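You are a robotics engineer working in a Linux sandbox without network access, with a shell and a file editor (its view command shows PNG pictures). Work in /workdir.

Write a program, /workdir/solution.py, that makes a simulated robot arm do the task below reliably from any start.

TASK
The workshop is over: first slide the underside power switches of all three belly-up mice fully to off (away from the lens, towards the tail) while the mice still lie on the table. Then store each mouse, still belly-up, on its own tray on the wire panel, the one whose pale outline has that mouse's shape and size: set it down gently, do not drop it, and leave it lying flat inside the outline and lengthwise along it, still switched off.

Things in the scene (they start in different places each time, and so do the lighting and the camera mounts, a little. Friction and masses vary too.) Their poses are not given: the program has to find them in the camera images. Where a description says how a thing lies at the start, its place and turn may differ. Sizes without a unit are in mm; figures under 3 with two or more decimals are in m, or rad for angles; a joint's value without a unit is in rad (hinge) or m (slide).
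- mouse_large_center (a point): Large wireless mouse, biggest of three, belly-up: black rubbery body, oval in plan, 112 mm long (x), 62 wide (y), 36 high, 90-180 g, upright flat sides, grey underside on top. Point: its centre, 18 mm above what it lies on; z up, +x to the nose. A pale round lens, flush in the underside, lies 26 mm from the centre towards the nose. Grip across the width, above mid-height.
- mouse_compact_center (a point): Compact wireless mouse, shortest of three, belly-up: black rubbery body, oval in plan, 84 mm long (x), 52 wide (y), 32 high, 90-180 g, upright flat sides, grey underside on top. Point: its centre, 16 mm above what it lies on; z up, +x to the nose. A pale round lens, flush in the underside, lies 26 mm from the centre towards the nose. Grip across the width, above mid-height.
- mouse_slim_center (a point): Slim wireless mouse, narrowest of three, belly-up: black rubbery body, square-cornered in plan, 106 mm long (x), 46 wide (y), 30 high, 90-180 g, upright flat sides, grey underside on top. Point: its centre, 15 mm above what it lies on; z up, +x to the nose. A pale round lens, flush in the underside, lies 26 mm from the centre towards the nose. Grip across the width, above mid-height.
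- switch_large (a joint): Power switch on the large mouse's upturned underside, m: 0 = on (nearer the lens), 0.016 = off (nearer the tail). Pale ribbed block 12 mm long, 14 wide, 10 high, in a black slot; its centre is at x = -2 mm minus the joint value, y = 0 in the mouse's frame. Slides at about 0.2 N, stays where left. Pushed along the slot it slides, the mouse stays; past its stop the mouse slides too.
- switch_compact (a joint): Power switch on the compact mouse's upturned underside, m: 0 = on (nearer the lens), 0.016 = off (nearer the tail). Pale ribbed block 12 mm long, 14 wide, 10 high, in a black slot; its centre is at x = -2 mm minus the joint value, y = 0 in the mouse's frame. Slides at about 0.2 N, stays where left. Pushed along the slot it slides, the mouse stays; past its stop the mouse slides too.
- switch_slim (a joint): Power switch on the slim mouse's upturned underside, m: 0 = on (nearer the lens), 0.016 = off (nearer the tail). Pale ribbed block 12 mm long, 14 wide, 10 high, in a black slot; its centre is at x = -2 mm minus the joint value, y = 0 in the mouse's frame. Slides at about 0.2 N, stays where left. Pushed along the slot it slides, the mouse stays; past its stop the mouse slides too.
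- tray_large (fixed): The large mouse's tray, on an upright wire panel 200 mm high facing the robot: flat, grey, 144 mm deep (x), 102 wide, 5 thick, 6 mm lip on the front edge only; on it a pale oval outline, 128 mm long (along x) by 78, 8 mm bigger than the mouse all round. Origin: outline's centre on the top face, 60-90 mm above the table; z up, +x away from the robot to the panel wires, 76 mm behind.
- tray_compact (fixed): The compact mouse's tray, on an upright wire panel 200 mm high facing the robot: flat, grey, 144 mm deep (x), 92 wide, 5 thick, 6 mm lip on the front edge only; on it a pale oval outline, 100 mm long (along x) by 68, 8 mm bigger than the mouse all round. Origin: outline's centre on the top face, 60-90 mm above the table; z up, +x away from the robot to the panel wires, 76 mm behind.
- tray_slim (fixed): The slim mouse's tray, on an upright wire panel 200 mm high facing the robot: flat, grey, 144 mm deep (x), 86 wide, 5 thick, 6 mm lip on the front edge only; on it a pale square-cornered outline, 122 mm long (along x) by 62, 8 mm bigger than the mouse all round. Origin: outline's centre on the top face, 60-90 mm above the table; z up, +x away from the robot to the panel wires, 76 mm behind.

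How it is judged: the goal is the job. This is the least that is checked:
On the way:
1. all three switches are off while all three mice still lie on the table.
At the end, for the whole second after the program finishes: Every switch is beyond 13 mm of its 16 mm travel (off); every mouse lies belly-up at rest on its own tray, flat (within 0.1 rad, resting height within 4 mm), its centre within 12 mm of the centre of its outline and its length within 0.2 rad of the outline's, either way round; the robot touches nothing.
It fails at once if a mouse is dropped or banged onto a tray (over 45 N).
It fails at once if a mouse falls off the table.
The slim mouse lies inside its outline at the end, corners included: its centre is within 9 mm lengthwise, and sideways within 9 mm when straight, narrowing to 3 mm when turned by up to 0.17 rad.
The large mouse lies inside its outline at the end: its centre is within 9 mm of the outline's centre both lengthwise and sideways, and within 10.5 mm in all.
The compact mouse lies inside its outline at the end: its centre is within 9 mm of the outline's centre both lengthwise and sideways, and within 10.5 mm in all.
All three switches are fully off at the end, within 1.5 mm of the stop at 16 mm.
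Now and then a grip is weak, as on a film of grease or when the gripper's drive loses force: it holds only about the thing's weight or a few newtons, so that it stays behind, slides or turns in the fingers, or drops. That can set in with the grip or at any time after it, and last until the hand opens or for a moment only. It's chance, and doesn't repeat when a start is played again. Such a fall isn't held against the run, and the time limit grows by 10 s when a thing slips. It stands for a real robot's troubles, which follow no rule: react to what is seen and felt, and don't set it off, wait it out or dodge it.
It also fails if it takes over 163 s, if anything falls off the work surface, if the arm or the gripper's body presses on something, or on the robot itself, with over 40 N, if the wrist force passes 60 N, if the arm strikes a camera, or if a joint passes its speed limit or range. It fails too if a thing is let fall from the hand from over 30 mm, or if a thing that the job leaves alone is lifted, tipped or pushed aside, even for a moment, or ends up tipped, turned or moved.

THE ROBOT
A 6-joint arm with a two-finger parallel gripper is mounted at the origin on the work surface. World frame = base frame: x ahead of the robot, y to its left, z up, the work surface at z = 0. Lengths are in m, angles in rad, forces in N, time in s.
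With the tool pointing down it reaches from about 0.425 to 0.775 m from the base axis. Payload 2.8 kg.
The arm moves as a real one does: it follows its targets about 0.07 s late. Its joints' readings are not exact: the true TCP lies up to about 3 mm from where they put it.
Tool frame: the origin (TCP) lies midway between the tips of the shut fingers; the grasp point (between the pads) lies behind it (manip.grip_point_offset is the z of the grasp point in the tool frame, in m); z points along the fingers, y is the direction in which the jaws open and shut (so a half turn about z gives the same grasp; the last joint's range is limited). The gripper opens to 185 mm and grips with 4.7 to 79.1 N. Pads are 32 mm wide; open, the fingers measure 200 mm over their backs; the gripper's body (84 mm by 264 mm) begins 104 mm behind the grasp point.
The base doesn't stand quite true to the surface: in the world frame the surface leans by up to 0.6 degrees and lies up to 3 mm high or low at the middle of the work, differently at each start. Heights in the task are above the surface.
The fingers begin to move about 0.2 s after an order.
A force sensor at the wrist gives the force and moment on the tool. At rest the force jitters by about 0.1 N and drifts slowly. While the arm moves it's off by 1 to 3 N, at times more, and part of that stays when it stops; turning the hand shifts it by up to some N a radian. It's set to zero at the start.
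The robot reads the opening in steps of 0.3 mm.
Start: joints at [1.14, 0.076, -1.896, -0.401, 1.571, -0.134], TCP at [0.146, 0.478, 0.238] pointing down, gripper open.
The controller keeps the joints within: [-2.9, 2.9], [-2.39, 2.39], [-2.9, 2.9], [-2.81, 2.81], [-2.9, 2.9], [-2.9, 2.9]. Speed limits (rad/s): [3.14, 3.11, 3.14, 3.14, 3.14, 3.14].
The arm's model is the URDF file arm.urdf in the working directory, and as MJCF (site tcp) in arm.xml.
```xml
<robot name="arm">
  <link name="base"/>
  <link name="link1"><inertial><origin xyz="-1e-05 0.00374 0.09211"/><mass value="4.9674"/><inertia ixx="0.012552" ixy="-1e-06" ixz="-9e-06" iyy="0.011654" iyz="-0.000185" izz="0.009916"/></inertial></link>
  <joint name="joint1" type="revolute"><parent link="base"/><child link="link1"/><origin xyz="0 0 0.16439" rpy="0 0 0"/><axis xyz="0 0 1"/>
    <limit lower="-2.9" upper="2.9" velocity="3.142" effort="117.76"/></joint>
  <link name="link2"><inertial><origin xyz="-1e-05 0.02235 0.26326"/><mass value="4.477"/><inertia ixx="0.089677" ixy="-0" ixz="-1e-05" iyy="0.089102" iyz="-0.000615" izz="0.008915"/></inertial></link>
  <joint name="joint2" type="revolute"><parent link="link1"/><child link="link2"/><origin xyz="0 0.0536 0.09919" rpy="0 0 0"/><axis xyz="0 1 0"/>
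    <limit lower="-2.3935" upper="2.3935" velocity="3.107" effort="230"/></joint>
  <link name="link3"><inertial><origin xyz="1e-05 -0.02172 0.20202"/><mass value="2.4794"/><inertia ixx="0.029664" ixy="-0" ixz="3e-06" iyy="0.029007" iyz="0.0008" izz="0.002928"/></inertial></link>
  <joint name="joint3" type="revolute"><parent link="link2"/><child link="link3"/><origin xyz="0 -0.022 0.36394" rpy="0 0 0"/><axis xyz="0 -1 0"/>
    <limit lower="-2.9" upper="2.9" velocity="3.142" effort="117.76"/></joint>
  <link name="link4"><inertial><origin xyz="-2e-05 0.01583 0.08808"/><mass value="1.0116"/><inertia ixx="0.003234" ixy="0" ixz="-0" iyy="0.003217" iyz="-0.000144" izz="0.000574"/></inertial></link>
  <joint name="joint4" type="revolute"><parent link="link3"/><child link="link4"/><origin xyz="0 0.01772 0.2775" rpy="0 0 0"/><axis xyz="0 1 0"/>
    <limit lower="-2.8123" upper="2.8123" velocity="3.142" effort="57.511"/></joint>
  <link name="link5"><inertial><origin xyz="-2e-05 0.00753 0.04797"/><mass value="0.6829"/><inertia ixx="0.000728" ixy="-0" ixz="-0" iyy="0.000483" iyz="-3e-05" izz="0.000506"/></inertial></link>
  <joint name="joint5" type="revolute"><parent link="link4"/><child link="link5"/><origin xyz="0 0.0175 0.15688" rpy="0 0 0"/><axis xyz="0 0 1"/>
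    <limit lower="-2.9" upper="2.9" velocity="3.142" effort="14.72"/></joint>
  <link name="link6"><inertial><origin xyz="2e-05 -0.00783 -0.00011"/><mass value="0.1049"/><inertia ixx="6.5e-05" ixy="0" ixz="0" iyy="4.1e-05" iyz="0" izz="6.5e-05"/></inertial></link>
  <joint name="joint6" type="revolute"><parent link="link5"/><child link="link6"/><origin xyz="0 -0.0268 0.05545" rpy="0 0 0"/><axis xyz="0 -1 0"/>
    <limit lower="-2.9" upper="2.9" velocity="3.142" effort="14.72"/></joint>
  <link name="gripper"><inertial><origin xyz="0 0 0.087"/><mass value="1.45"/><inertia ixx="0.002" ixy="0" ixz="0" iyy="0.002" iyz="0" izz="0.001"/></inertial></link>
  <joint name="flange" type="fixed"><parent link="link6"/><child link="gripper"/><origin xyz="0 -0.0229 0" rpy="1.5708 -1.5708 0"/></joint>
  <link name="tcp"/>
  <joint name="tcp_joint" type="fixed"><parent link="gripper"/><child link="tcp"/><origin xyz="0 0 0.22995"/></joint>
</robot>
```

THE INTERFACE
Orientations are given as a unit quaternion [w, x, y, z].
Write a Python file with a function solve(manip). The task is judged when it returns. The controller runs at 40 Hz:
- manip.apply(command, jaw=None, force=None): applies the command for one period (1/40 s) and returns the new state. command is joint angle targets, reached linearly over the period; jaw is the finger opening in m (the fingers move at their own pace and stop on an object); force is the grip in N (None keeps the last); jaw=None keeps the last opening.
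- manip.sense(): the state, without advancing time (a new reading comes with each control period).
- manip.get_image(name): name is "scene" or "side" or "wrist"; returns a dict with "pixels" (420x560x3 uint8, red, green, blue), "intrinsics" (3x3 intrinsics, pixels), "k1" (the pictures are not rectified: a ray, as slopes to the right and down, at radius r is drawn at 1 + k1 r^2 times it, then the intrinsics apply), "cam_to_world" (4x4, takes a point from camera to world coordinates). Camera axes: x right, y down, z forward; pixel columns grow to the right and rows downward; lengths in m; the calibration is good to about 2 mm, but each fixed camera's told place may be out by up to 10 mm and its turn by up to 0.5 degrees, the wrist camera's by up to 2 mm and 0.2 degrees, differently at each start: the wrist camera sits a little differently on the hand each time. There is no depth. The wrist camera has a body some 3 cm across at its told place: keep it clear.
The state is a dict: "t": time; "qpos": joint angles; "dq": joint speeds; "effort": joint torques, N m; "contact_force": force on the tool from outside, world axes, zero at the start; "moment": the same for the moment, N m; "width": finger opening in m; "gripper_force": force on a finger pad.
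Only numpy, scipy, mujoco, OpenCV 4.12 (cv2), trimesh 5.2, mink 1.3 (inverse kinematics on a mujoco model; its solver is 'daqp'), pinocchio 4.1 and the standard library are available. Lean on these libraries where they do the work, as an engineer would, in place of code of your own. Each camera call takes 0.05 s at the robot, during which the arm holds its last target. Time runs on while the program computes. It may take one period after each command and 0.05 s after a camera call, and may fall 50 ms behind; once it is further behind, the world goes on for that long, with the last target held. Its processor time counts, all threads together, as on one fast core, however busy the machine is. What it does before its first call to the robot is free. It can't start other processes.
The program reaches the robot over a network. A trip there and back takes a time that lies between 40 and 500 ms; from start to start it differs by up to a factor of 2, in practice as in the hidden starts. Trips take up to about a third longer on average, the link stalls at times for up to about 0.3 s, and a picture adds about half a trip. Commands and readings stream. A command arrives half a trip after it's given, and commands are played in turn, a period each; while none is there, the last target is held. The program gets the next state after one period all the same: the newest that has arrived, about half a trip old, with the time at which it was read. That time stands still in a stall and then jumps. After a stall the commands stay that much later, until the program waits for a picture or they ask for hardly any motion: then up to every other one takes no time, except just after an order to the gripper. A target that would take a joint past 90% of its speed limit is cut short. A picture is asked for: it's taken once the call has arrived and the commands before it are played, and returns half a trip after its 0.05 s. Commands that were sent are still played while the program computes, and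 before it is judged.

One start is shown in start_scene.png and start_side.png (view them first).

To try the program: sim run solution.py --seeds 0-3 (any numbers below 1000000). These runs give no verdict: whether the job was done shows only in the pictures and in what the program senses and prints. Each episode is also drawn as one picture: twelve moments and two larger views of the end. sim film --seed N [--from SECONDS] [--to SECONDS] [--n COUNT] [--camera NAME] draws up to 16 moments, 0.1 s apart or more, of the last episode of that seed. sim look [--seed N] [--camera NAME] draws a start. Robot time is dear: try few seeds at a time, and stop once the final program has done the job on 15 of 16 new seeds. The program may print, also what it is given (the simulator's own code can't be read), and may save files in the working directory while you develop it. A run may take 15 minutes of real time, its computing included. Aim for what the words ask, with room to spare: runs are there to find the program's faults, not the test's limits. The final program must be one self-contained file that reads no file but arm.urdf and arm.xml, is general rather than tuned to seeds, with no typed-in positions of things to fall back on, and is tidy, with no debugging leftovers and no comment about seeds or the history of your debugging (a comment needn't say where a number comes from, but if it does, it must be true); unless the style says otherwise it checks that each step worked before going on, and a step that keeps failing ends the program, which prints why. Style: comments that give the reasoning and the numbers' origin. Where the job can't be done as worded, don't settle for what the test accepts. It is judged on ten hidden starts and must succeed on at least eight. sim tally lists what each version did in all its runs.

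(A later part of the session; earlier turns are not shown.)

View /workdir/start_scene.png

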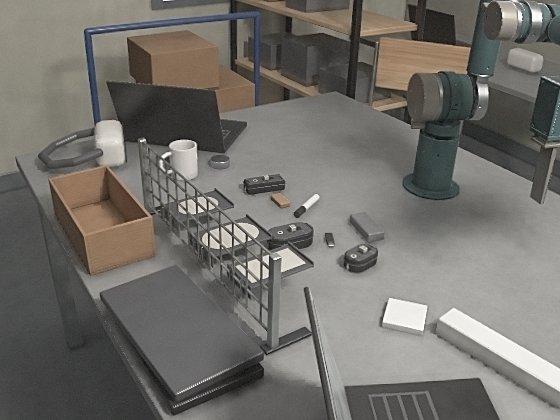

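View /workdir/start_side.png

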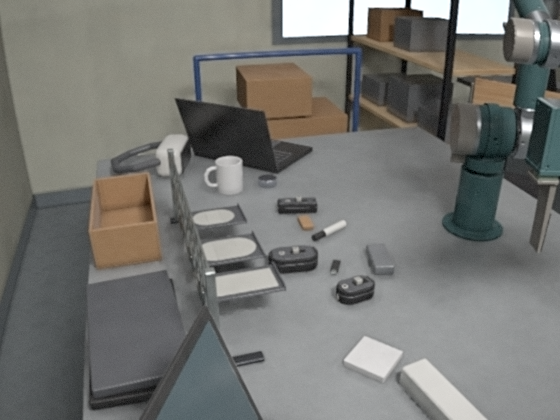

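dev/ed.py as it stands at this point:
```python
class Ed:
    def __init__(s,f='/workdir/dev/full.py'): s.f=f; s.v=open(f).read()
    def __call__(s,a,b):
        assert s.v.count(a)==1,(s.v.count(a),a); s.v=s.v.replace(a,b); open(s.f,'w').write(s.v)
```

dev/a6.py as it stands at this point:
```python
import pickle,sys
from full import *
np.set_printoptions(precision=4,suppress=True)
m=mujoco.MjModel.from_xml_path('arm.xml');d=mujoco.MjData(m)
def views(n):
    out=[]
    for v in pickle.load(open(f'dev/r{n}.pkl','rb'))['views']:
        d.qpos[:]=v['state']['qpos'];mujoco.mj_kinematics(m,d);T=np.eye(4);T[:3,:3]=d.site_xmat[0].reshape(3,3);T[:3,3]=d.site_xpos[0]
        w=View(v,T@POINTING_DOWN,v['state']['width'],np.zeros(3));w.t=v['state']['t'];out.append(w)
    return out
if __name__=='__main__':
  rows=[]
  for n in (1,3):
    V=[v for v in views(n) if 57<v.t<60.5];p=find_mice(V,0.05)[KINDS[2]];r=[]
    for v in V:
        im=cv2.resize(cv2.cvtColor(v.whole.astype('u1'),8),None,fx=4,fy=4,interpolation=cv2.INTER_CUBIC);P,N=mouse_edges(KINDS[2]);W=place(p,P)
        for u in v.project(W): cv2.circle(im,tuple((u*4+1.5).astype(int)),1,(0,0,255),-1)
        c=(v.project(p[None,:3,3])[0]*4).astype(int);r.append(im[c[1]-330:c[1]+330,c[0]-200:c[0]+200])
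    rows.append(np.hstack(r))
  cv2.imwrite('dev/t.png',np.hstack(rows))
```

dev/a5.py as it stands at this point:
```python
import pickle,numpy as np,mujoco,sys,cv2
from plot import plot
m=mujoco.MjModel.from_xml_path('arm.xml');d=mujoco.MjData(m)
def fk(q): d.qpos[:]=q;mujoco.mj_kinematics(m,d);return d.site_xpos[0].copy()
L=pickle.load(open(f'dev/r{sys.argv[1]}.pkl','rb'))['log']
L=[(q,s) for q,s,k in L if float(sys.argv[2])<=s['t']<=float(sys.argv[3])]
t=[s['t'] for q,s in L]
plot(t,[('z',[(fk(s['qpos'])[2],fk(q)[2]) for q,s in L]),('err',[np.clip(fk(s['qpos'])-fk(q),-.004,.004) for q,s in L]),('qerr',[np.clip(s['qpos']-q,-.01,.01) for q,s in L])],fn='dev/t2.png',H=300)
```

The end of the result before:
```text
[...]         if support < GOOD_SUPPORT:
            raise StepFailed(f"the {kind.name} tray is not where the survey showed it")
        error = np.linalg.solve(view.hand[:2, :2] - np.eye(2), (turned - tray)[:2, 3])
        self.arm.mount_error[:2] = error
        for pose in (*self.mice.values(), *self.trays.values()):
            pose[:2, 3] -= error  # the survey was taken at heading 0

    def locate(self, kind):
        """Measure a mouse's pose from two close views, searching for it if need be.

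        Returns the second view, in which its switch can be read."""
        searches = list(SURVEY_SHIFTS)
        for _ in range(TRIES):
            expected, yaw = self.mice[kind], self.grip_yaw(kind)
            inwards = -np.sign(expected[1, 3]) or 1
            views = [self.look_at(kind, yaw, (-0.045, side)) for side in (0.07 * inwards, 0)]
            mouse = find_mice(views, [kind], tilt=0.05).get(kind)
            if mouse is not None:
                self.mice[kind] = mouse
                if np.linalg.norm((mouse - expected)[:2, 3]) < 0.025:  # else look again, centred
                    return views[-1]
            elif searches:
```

```bash
cd /workdir/dev; python - <<'E'
from ed import Ed
r=Ed()
r('''    for spot in spots[:12]:
        poses = poses_about(spot - [0, 0, SWITCH_HEIGHT], np.linspace(-1.2, 1.2, 49),  # nose to the panel
''','''    yaws = np.linspace(-1.2, 1.2, 49)  # to be under a tray, the nose must point towards the panel
    for spot in spots[:12]:
        poses = poses_about(spot - [0, 0, SWITCH_HEIGHT], yaws,
''')
E
cd ..; grep -v '#DEV' dev/full.py > solution.py; md5sum solution.py; sim run solution.py --seeds 200-203 | tee dev/f1.txt
```

```text
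ebcb7cf0dad1d74a55255a51fd7d54f3  solution.py
seed 200: ran (89.77 s, 1.54 s of it while the program computed)
  peaks (forces smoothed over 0.04 s; joint_speed as a share of its limit): {'wrist_N': 7.68, 'joint_speed': 0.52}
  printed:
     15.4 s  large mouse: switch at 1.1 mm
     20.4 s  large mouse: switch at 15.9 mm
     22.2 s  slim mouse: switch at 2.3 mm
     27.3 s  slim mouse: switch at 16.2 mm
     28.7 s  compact mouse: switch at 1.7 mm
     33.8 s  compact mouse: switch at 16.0 mm
     53.2 s  compact mouse: stored, within 0.7 mm and 0.004 rad, switch at 15.8 mm
     71.2 s  large mouse: stored, within 0.8 mm and 0.000 rad, switch at 15.8 mm
     88.2 s  slim mouse: stored, within 0.6 mm and 0.003 rad, switch at 15.8 mm
     88.2 s  done: all three mice are switched off and stored
seed 201: ran (86.96 s, 1.56 s of it while the program computed)
  peaks (forces smoothed over 0.04 s; joint_speed as a share of its limit): {'wrist_N': 8.17, 'joint_speed': 0.7}
  printed:
     14.9 s  compact mouse: switch at 1.8 mm
     19.9 s  compact mouse: switch at 16.1 mm
     21.5 s  large mouse: switch at 0.2 mm
     26.4 s  large mouse: switch at 15.9 mm
     27.8 s  slim mouse: switch at 1.2 mm
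     32.8 s  slim mouse: switch at 16.0 mm
     50.5 s  large mouse: stored, within 0.8 mm and 0.000 rad, switch at 15.9 mm
     68.6 s  compact mouse: stored, within 0.5 mm and 0.008 rad, switch at 15.6 mm
     85.5 s  slim mouse: stored, within 0.7 mm and 0.001 rad, switch at 16.0 mm
     85.5 s  done: all three mice are switched off and stored
seed 202: ran (90.32 s, 1.52 s of it while the program computed)
  peaks (forces smoothed over 0.04 s; joint_speed as a share of its limit): {'wrist_N': 9.44, 'joint_speed': 0.65}
  printed:
     16.7 s  compact mouse: switch at 0.9 mm
     21.7 s  compact mouse: switch at 16.2 mm
     25.2 s  slim mouse: switch at 3.0 mm
     30.1 s  slim mouse: switch at 16.2 mm
     31.8 s  large mouse: switch at 2.7 mm
     36.7 s  large mouse: switch at 15.8 mm
     54.5 s  compact mouse: stored, within 0.8 mm and 0.003 rad, switch at 16.1 mm
     71.6 s  slim mouse: stored, within 0.2 mm and 0.000 rad, switch at 15.7 mm
     88.8 s  large mouse: stored, within 0.9 mm and 0.000 rad, switch at 15.9 mm
     88.8 s  done: all three mice are switched off and stored
seed 203: ran (85.96 s, 1.48 s of it while the program computed)
  peaks (forces smoothed over 0.04 s; joint_speed as a share of its limit): {'wrist_N': 7.6, 'joint_speed': 0.68}
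  printed:
     14.6 s  compact mouse: switch at 1.8 mm
     19.6 s  compact mouse: switch at 16.1 mm
     21.0 s  large mouse: switch at 2.3 mm
     26.0 s  large mouse: switch at 15.9 mm
     27.7 s  slim mouse: switch at 2.3 mm
     32.5 s  slim mouse: switch at 16.1 mm
     51.3 s  large mouse: stored, within 0.7 mm and 0.005 rad, switch at 15.7 mm
     67.5 s  slim mouse: stored, within 0.6 mm and 0.001 rad, switch at 15.8 mm
     84.5 s  compact mouse: stored, within 1.2 mm and 0.001 rad, switch at 16.1 mm
     84.5 s  done: all three mice are switched off and stored
seed 200 drawn, picture: /workdir/pics/film_25_200.png
seed 201 drawn, picture: /workdir/pics/film_25_201.png
seed 202 drawn, picture: /workdir/pics/film_25_202.png
seed 203 drawn, picture: /workdir/pics/film_25_203.png
4 run
```

```bash
cd /workdir; sim run solution.py --seeds 204-207 > dev/f2.txt; grep -v 'mouse: switch at' dev/f2.txt; grep -c 'mouse: switch at' dev/f2.txt
```

View /workdir/pics/film_25_202.png

```text
seed 204: ran (83.52 s, 1.38 s of it while the program computed)
  peaks (forces smoothed over 0.04 s; joint_speed as a share of its limit): {'wrist_N': 6.8, 'joint_speed': 0.55}
  printed:
     48.5 s  slim mouse: stored, within 0.5 mm and 0.000 rad, switch at 16.2 mm
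     64.8 s  large mouse: stored, within 0.6 mm and 0.003 rad, switch at 16.0 mm
     82.0 s  compact mouse: stored, within 0.9 mm and 0.006 rad, switch at 16.1 mm
     82.0 s  done: all three mice are switched off and stored
seed 205: ran (83.53 s, 1.26 s of it while the program computed)
  peaks (forces smoothed over 0.04 s; joint_speed as a share of its limit): {'wrist_N': 10.57, 'joint_speed': 0.52}
  printed:
     48.7 s  compact mouse: stored, within 0.6 mm and 0.006 rad, switch at 15.8 mm
     65.1 s  large mouse: stored, within 0.7 mm and 0.001 rad, switch at 15.9 mm
     82.0 s  slim mouse: stored, within 0.6 mm and 0.002 rad, switch at 16.2 mm
     82.0 s  done: all three mice are switched off and stored
seed 206: ran (99.26 s, 2.37 s of it while the program computed)
  peaks (forces smoothed over 0.04 s; joint_speed as a share of its limit): {'wrist_N': 10.92, 'joint_speed': 0.52}
  printed:
     51.8 s  large mouse: stored, within 0.7 mm and 0.002 rad, switch at 15.9 mm
     57.6 s  slim mouse: it has fallen from the fingers
     76.2 s  slim mouse: stored, within 0.3 mm and 0.002 rad, switch at 15.9 mm
     92.6 s  compact mouse: stored, within 1.1 mm and 0.002 rad, switch at 16.0 mm
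     95.0 s  large mouse: stored, within 0.6 mm and 0.003 rad, switch at 15.9 mm
     97.7 s  slim mouse: stored, within 0.3 mm and 0.003 rad, switch at 16.0 mm
     97.7 s  done: all three mice are switched off and stored
seed 207: ran (90.33 s, 1.67 s of it while the program computed)
  peaks (forces smoothed over 0.04 s; joint_speed as a share of its limit): {'wrist_N': 10.34, 'joint_speed': 0.51}
  printed:
     51.7 s  slim mouse: stored, within 0.8 mm and 0.001 rad, switch at 16.0 mm
     70.5 s  compact mouse: stored, within 0.9 mm and 0.005 rad, switch at 16.0 mm
     88.8 s  large mouse: stored, within 1.2 mm and 0.003 rad, switch at 16.2 mm
     88.8 s  done: all three mice are switched off and stored
seed 204 drawn, picture: /workdir/pics/film_29_204.png
seed 205 drawn, picture: /workdir/pics/film_29_205.png
seed 206 drawn, picture: /workdir/pics/film_29_206.png
seed 207 drawn, picture: /workdir/pics/film_29_207.png
4 run
24
```

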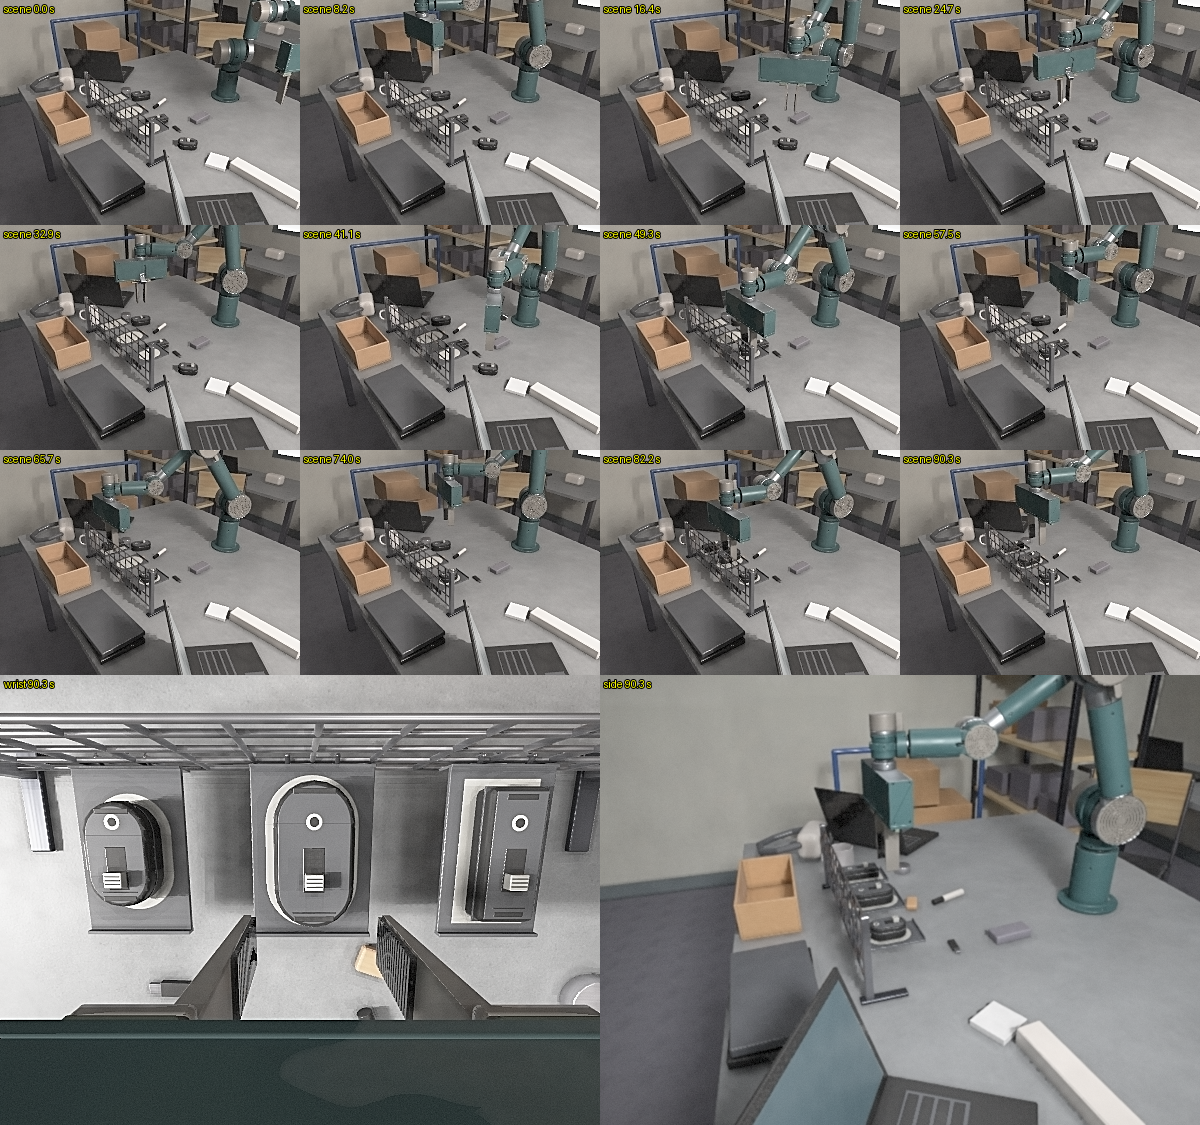

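```bash
cd /workdir; sim run solution.py --seeds 208-211 > dev/f3.txt; grep -v -e 'mouse: switch at' -e printed dev/f3.txt; if [ $(grep -c 'done:' dev/f3.txt) = 4 ]; then sim run solution.py --seeds 212-215 > dev/f4.txt; grep -v -e 'mouse: switch at' -e printed dev/f4.txt; fi; grep -c 'mouse: switch at' dev/f[34].txt
```

```text
seed 208: ran (97.93 s, 1.91 s of it while the program computed)
  peaks (forces smoothed over 0.04 s; joint_speed as a share of its limit): {'wrist_N': 9.93, 'joint_speed': 0.66}
     20.7 s  large mouse: sliding it out from under a tray
     61.1 s  large mouse: stored, within 0.6 mm and 0.003 rad, switch at 15.7 mm
     78.9 s  slim mouse: stored, within 0.9 mm and 0.002 rad, switch at 16.3 mm
     96.4 s  compact mouse: stored, within 1.1 mm and 0.007 rad, switch at 16.0 mm
     96.4 s  done: all three mice are switched off and stored
seed 209: ran (83.31 s, 1.55 s of it while the program computed)
  peaks (forces smoothed over 0.04 s; joint_speed as a share of its limit): {'wrist_N': 7.02, 'joint_speed': 0.55}
     48.5 s  slim mouse: stored, within 0.4 mm and 0.000 rad, switch at 15.7 mm
     65.1 s  large mouse: stored, within 0.9 mm and 0.001 rad, switch at 15.9 mm
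     81.8 s  compact mouse: stored, within 0.7 mm and 0.004 rad, switch at 15.8 mm
     81.8 s  done: all three mice are switched off and stored
seed 210: ran (95.95 s, 1.7 s of it while the program computed)
  peaks (forces smoothed over 0.04 s; joint_speed as a share of its limit): {'wrist_N': 11.15, 'joint_speed': 0.53}
     50.1 s  compact mouse: stored, within 1.1 mm and 0.006 rad, switch at 16.0 mm
     55.6 s  large mouse: it has fallen from the fingers
     72.6 s  large mouse: stored, within 0.7 mm and 0.001 rad, switch at 15.8 mm
     89.7 s  slim mouse: stored, within 0.8 mm and 0.002 rad, switch at 16.1 mm
     92.2 s  compact mouse: stored, within 1.1 mm and 0.007 rad, switch at 16.0 mm
     94.4 s  large mouse: stored, within 0.7 mm and 0.002 rad, switch at 15.8 mm
     94.4 s  done: all three mice are switched off and stored
seed 211: ran (83.43 s, 1.52 s of it while the program computed)
  peaks (forces smoothed over 0.04 s; joint_speed as a share of its limit): {'wrist_N': 6.91, 'joint_speed': 0.5}
     49.7 s  slim mouse: stored, within 0.4 mm and 0.001 rad, switch at 15.7 mm
     65.6 s  compact mouse: stored, within 0.6 mm and 0.002 rad, switch at 15.6 mm
     82.0 s  large mouse: stored, within 0.6 mm and 0.002 rad, switch at 16.0 mm
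     82.0 s  done: all three mice are switched off and stored
seed 208 drawn, picture: /workdir/pics/film_33_208.png
seed 209 drawn, picture: /workdir/pics/film_33_209.png
seed 210 drawn, picture: /workdir/pics/film_33_210.png
seed 211 drawn, picture: /workdir/pics/film_33_211.png
4 run
seed 212: ran (81.73 s, 1.3 s of it while the program computed)
  peaks (forces smoothed over 0.04 s; joint_speed as a share of its limit): {'wrist_N': 10.13, 'joint_speed': 0.51}
     48.6 s  slim mouse: stored, within 0.3 mm and 0.002 rad, switch at 15.9 mm
     64.5 s  compact mouse: stored, within 0.5 mm and 0.001 rad, switch at 15.7 mm
     80.2 s  large mouse: stored, within 1.2 mm and 0.000 rad, switch at 15.7 mm
     80.2 s  done: all three mice are switched off and stored
seed 213: ran (97.46 s, 1.86 s of it while the program computed)
  peaks (forces smoothed over 0.04 s; joint_speed as a share of its limit): {'wrist_N': 9.35, 'joint_speed': 0.51}
     38.5 s  slim mouse: it has fallen from the fingers
     56.2 s  slim mouse: stored, within 0.8 mm and 0.000 rad, switch at 15.7 mm
     72.8 s  compact mouse: stored, within 1.4 mm and 0.001 rad, switch at 16.0 mm
     90.4 s  large mouse: stored, within 0.5 mm and 0.003 rad, switch at 15.5 mm
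     93.2 s  slim mouse: stored, within 0.8 mm and 0.001 rad, switch at 15.6 mm
     96.0 s  compact mouse: stored, within 1.4 mm and 0.001 rad, switch at 16.0 mm
     96.0 s  done: all three mice are switched off and stored
seed 214: ran (107.52 s, 1.85 s of it while the program computed)
  peaks (forces smoothed over 0.04 s; joint_speed as a share of its limit): {'wrist_N': 17.83, 'joint_speed': 0.63}
     19.3 s  compact mouse: sliding it out from under a tray
     58.8 s  compact mouse: stored, within 0.8 mm and 0.006 rad, switch at 15.8 mm
     65.3 s  slim mouse: it has fallen from the fingers
     83.1 s  slim mouse: stored, within 0.4 mm and 0.002 rad, switch at 15.8 mm
    100.8 s  large mouse: stored, within 0.8 mm and 0.002 rad, switch at 16.1 mm
    103.4 s  compact mouse: stored, within 0.8 mm and 0.004 rad, switch at 15.7 mm
    106.0 s  slim mouse: stored, within 0.4 mm and 0.001 rad, switch at 15.9 mm
    106.0 s  done: all three mice are switched off and stored
seed 215: ran (87.13 s, 1.46 s of it while the program computed)
  peaks (forces smoothed over 0.04 s; joint_speed as a share of its limit): {'wrist_N': 11.57, 'joint_speed': 0.54}
     51.0 s  slim mouse: stored, within 0.5 mm and 0.000 rad, switch at 15.9 mm
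     67.4 s  large mouse: stored, within 0.8 mm and 0.002 rad, switch at 15.9 mm
     85.6 s  compact mouse: stored, within 0.6 mm and 0.004 rad, switch at 15.9 mm
     85.6 s  done: all three mice are switched off and stored
seed 212 drawn, picture: /workdir/pics/film_37_212.png
seed 213 drawn, picture: /workdir/pics/film_37_213.png
seed 214 drawn, picture: /workdir/pics/film_37_214.png
seed 215 drawn, picture: /workdir/pics/film_37_215.png
4 run
dev/f3.txt:24
dev/f4.txt:24
```

```bash
cd /workdir; python - <<'E'
import cv2,glob,numpy as np
ends=[];diffs=[]
for s in range(200,216):
    im=cv2.imread(glob.glob(f'pics/film_*_{s}.png')[0])
    e=cv2.resize(im[715:1000,:600],(480,228),interpolation=cv2.INTER_AREA);cv2.putText(e,str(s),(4,222),0,.6,(0,0,255),2);ends.append(e)
    a,b=im[:225,:300],im[450:675,900:1200]
    ga,gb=[cv2.cvtColor(x,6) for x in (a,b)]
    d=cv2.resize(np.dstack([gb,gb,ga])[60:195,80:260],(480,360),interpolation=cv2.INTER_CUBIC);cv2.putText(d,str(s),(4,20),0,.6,(0,255,255),2);diffs.append(d)
g=lambda L:np.vstack([np.hstack(L[i:i+4]) for i in range(0,16,4)])
cv2.imwrite('dev/t.png',g(ends));cv2.imwrite('dev/t2.png',g(diffs))
E
sim film --seed 214 --from 20.5 --to 26 --n 12 --camera wrist; sim film --seed 214 --from 63.8 --to 66 --n 8 --camera wrist; sim tally | tail -30
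```

View /workdir/dev/t.png

View /workdir/dev/t2.png

```text
picture: /workdir/pics/part_1_214.png
picture: /workdir/pics/part_2_214.png
version 1, dev/p0.py: 1 runs, on seeds 1; peak wrist force 0 N, highest fall 0 mm, largest shift of a thing to be left alone 0 mm
version 2, dev/p1.py: 2 runs, on seeds 1-2; peak wrist force 4 N, highest fall 0 mm, largest shift of a thing to be left alone 0 mm
version 3, dev/try.py: 1 runs, on seeds 1; peak wrist force 32 N, highest fall 0 mm, largest shift of a thing to be left alone 0 mm
version 4, dev/try.py: 3 runs, on seeds 2-4; peak wrist force 12 N, highest fall 0 mm, largest shift of a thing to be left alone 0 mm
version 5, dev/try.py: 4 runs, on seeds 5-8; peak wrist force 10 N, highest fall 0 mm, largest shift of a thing to be left alone 0 mm
version 6, dev/try_inj.py: 1 runs, on seeds 9; peak wrist force 14 N, highest fall 57 mm, largest shift of a thing to be left alone 18 mm
version 7, dev/try_s.py: 6 runs, on seeds 105,111,128,132,136,143; peak wrist force 5 N, highest fall 0 mm, largest shift of a thing to be left alone 0 mm
version 8, dev/try.py: 3 runs, on seeds 105,128,136; peak wrist force 12 N, highest fall 0 mm, largest shift of a thing to be left alone 0 mm
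version 9, solution.py as it stands: 16 runs, on seeds 200-215; peak wrist force 18 N, highest fall 1 mm, largest shift of a thing to be left alone 0 mm
```

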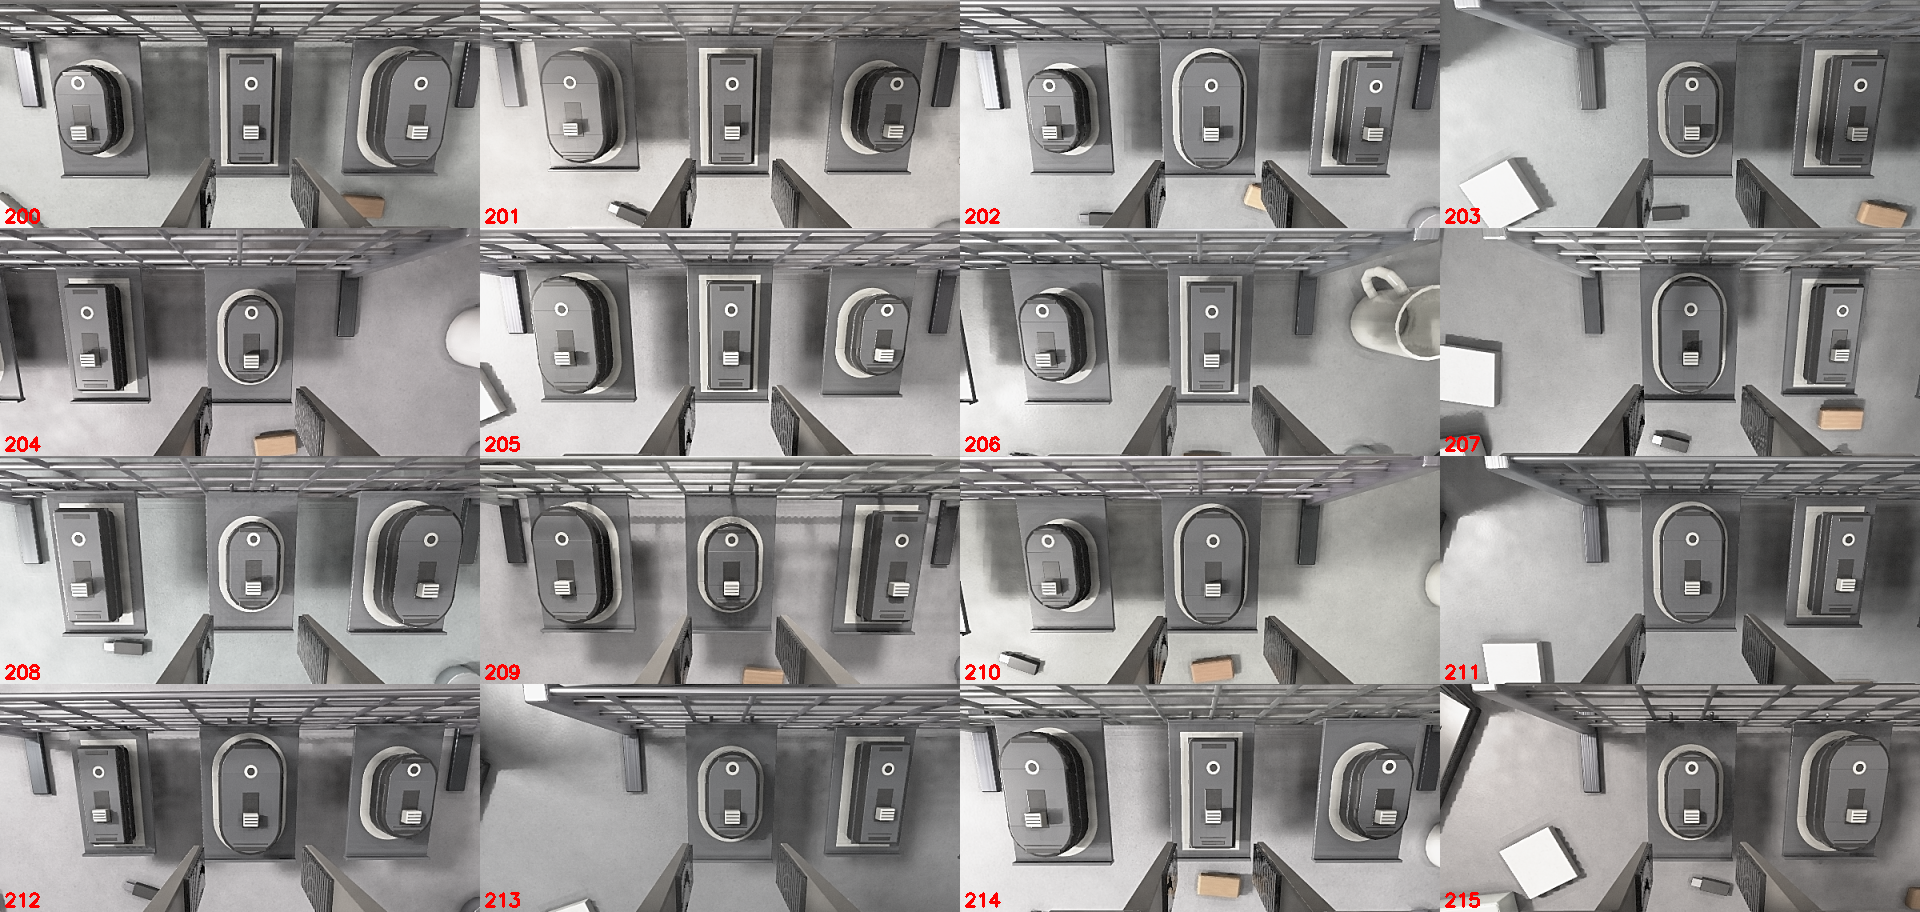

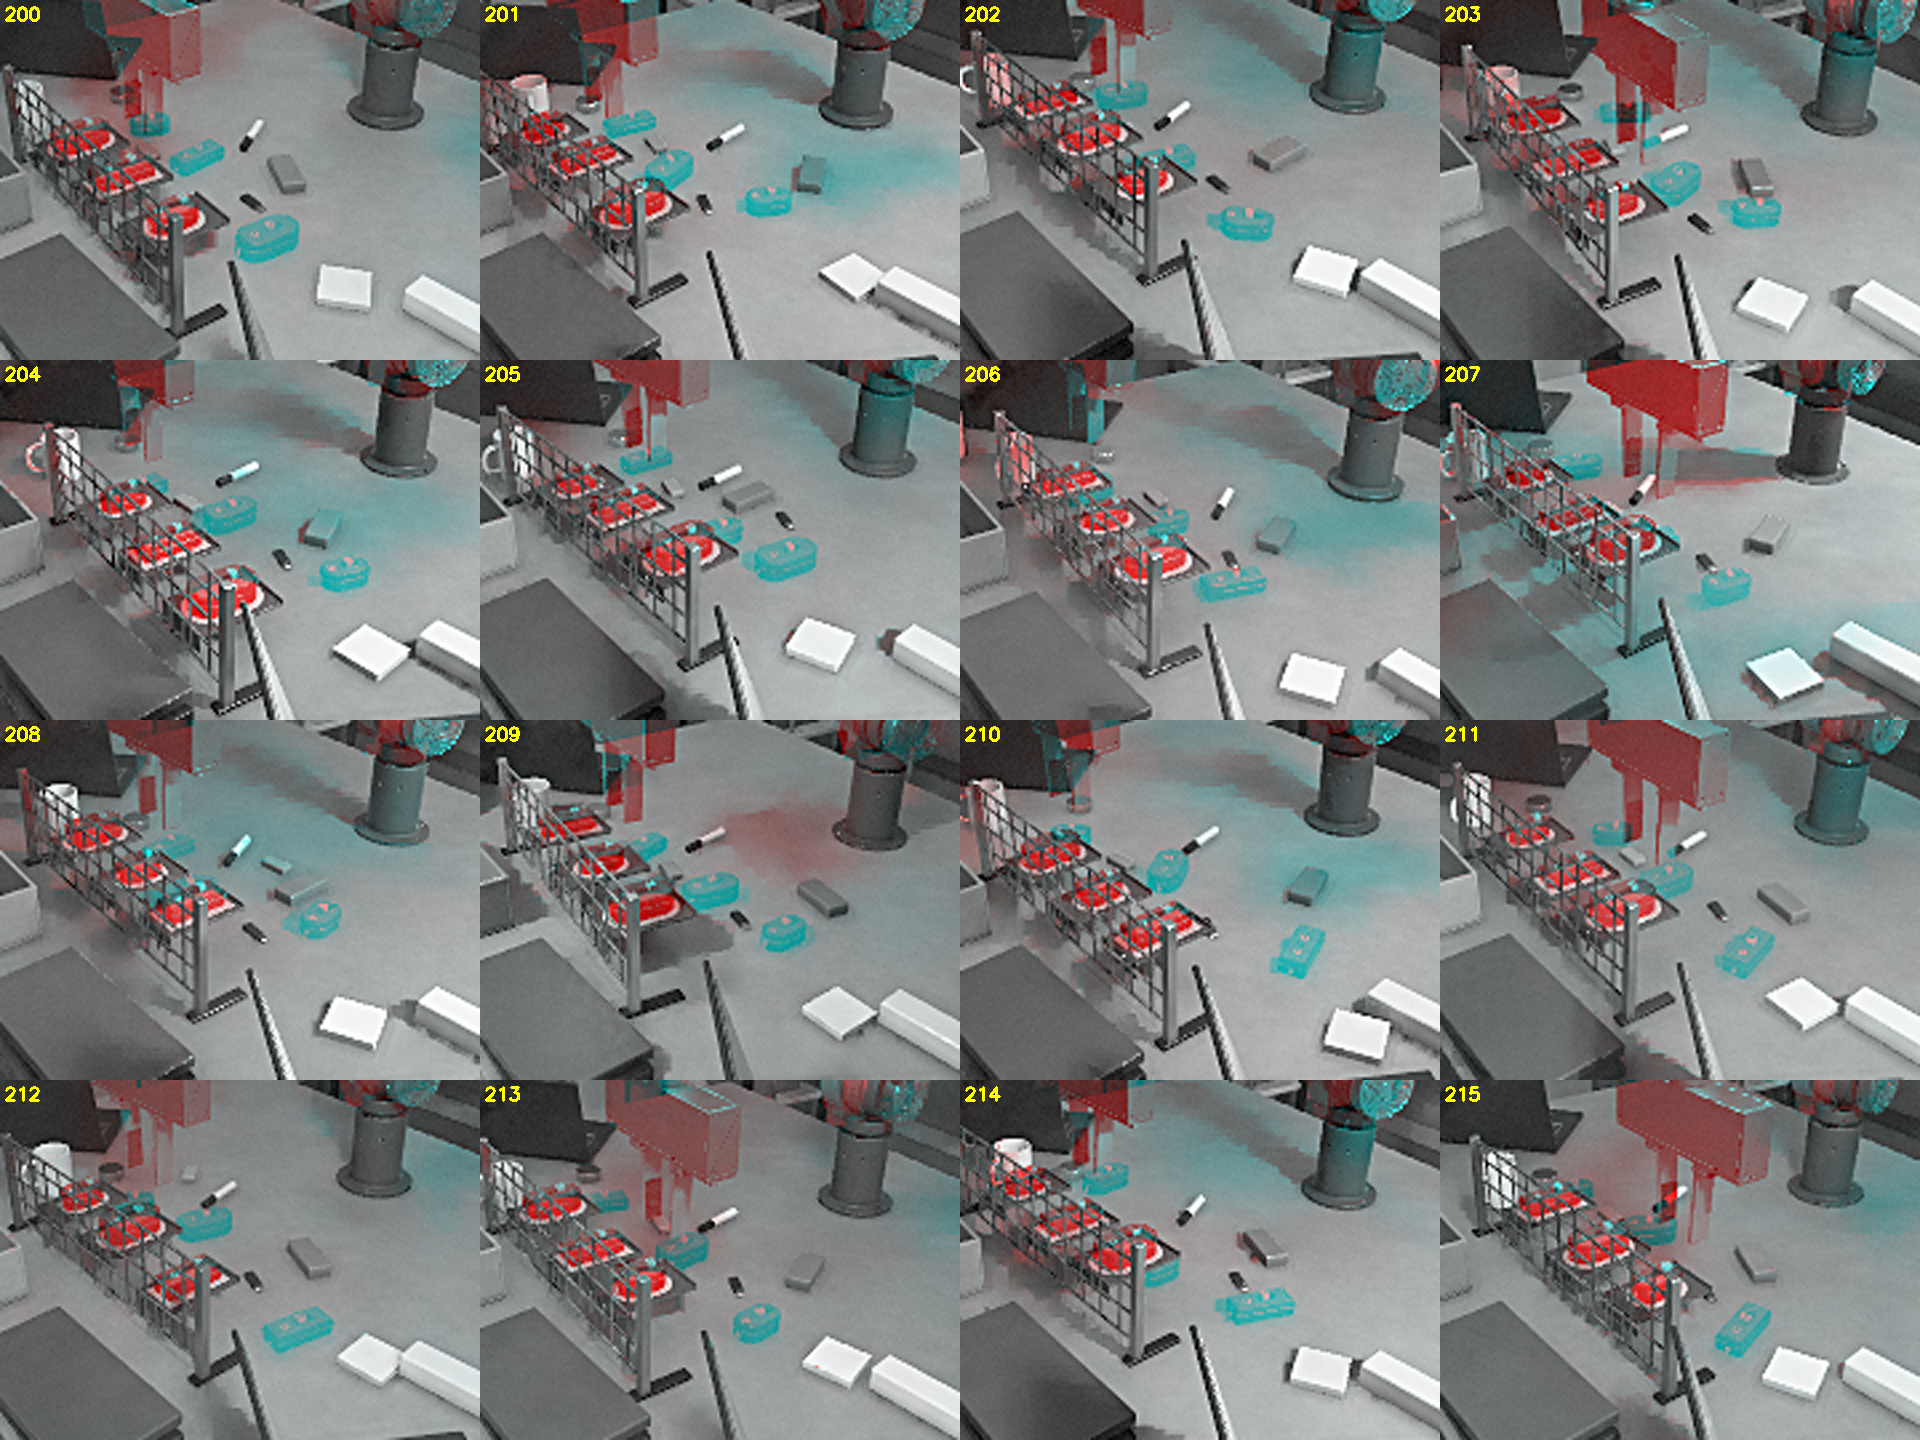

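```bash
cd /workdir; cat > dev/a9.py <<'E'
from a6 import *
V=views(8);out=[]
xs,ys=np.meshgrid(np.arange(.58,.36,-.001),np.arange(.22,-.2,-.001),indexing='ij');G=np.dstack([xs,ys,np.full_like(xs,.01)])
for t in (5,33,35.7,41,43.1,47.2,53.2,61,96,100.6,103,106,108,112.2,116.7,126):
    v=min(V,key=lambda v:abs(v.t-t));im=cv2.cvtColor(np.nan_to_num(v.sample(G)).astype('u1'),8)
    im[::50,:]=(0,120,0);im[:,::50]=(0,120,0);cv2.putText(im,'%.1f'%v.t,(3,15),0,.5,(0,0,255),2);out.append(im)
cv2.imwrite('dev/t.png',np.vstack([np.hstack(out[i:i+4]) for i in range(0,16,4)]))
E
python dev/a9.py
```

View /workdir/dev/t.png

View /workdir/pics/part_1_214.png

View /workdir/pics/part_2_214.png

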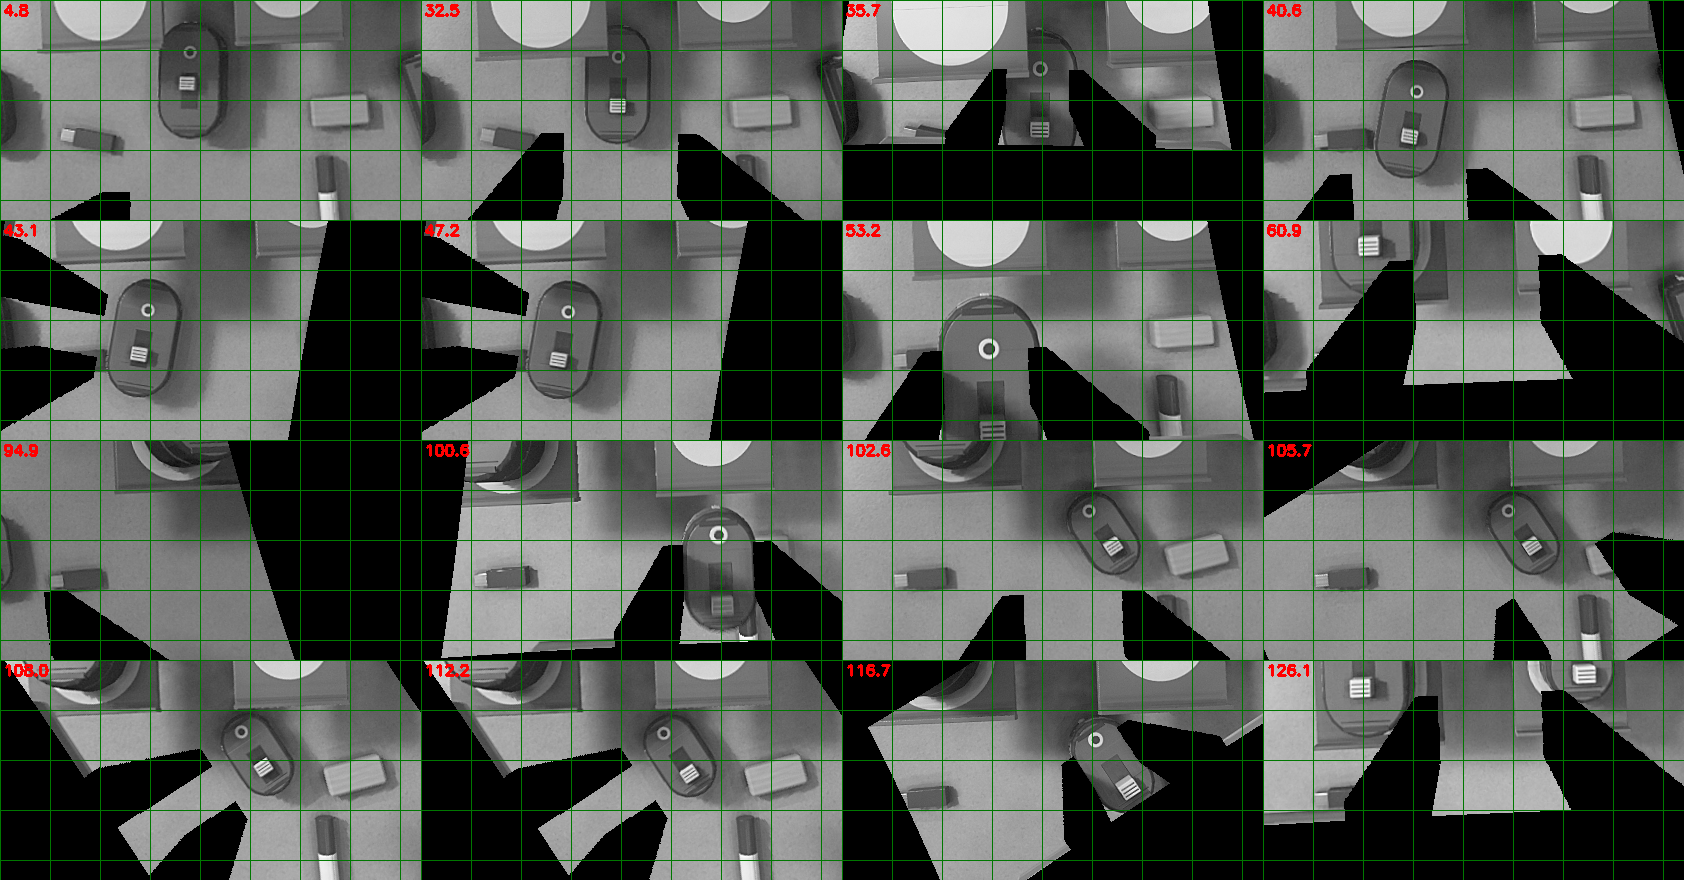

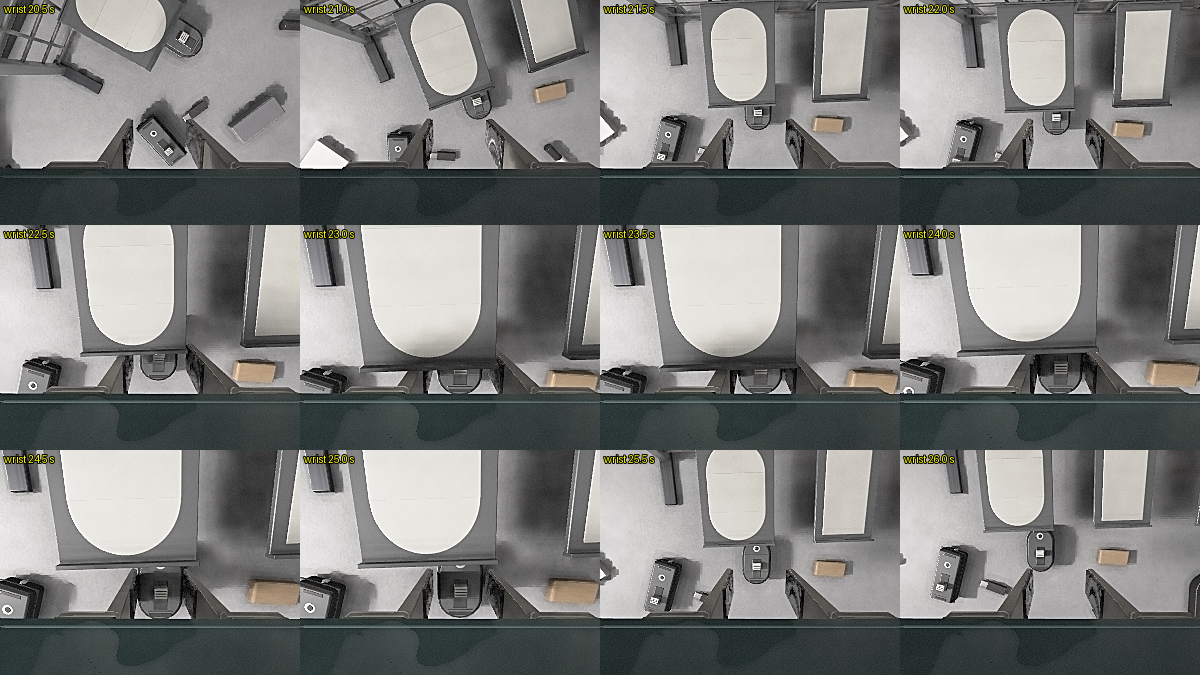

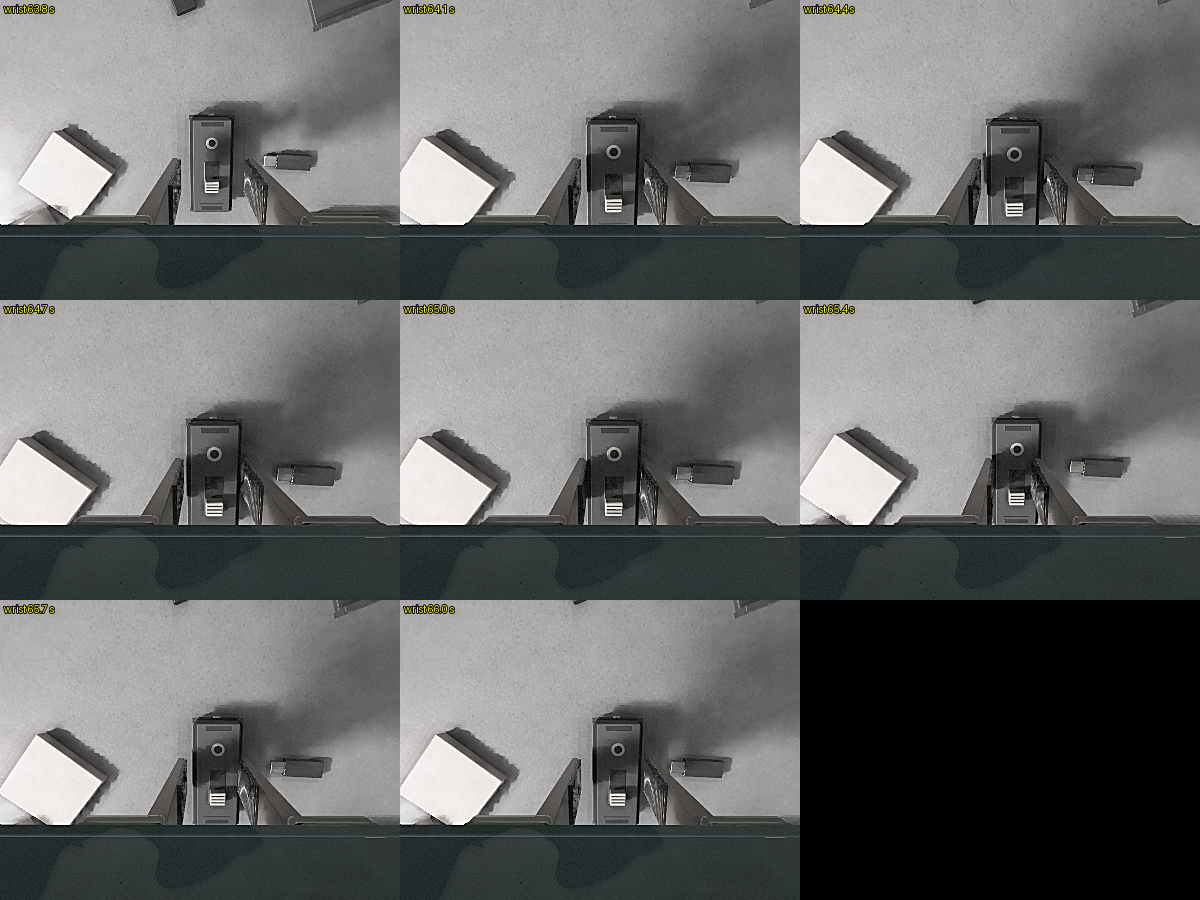

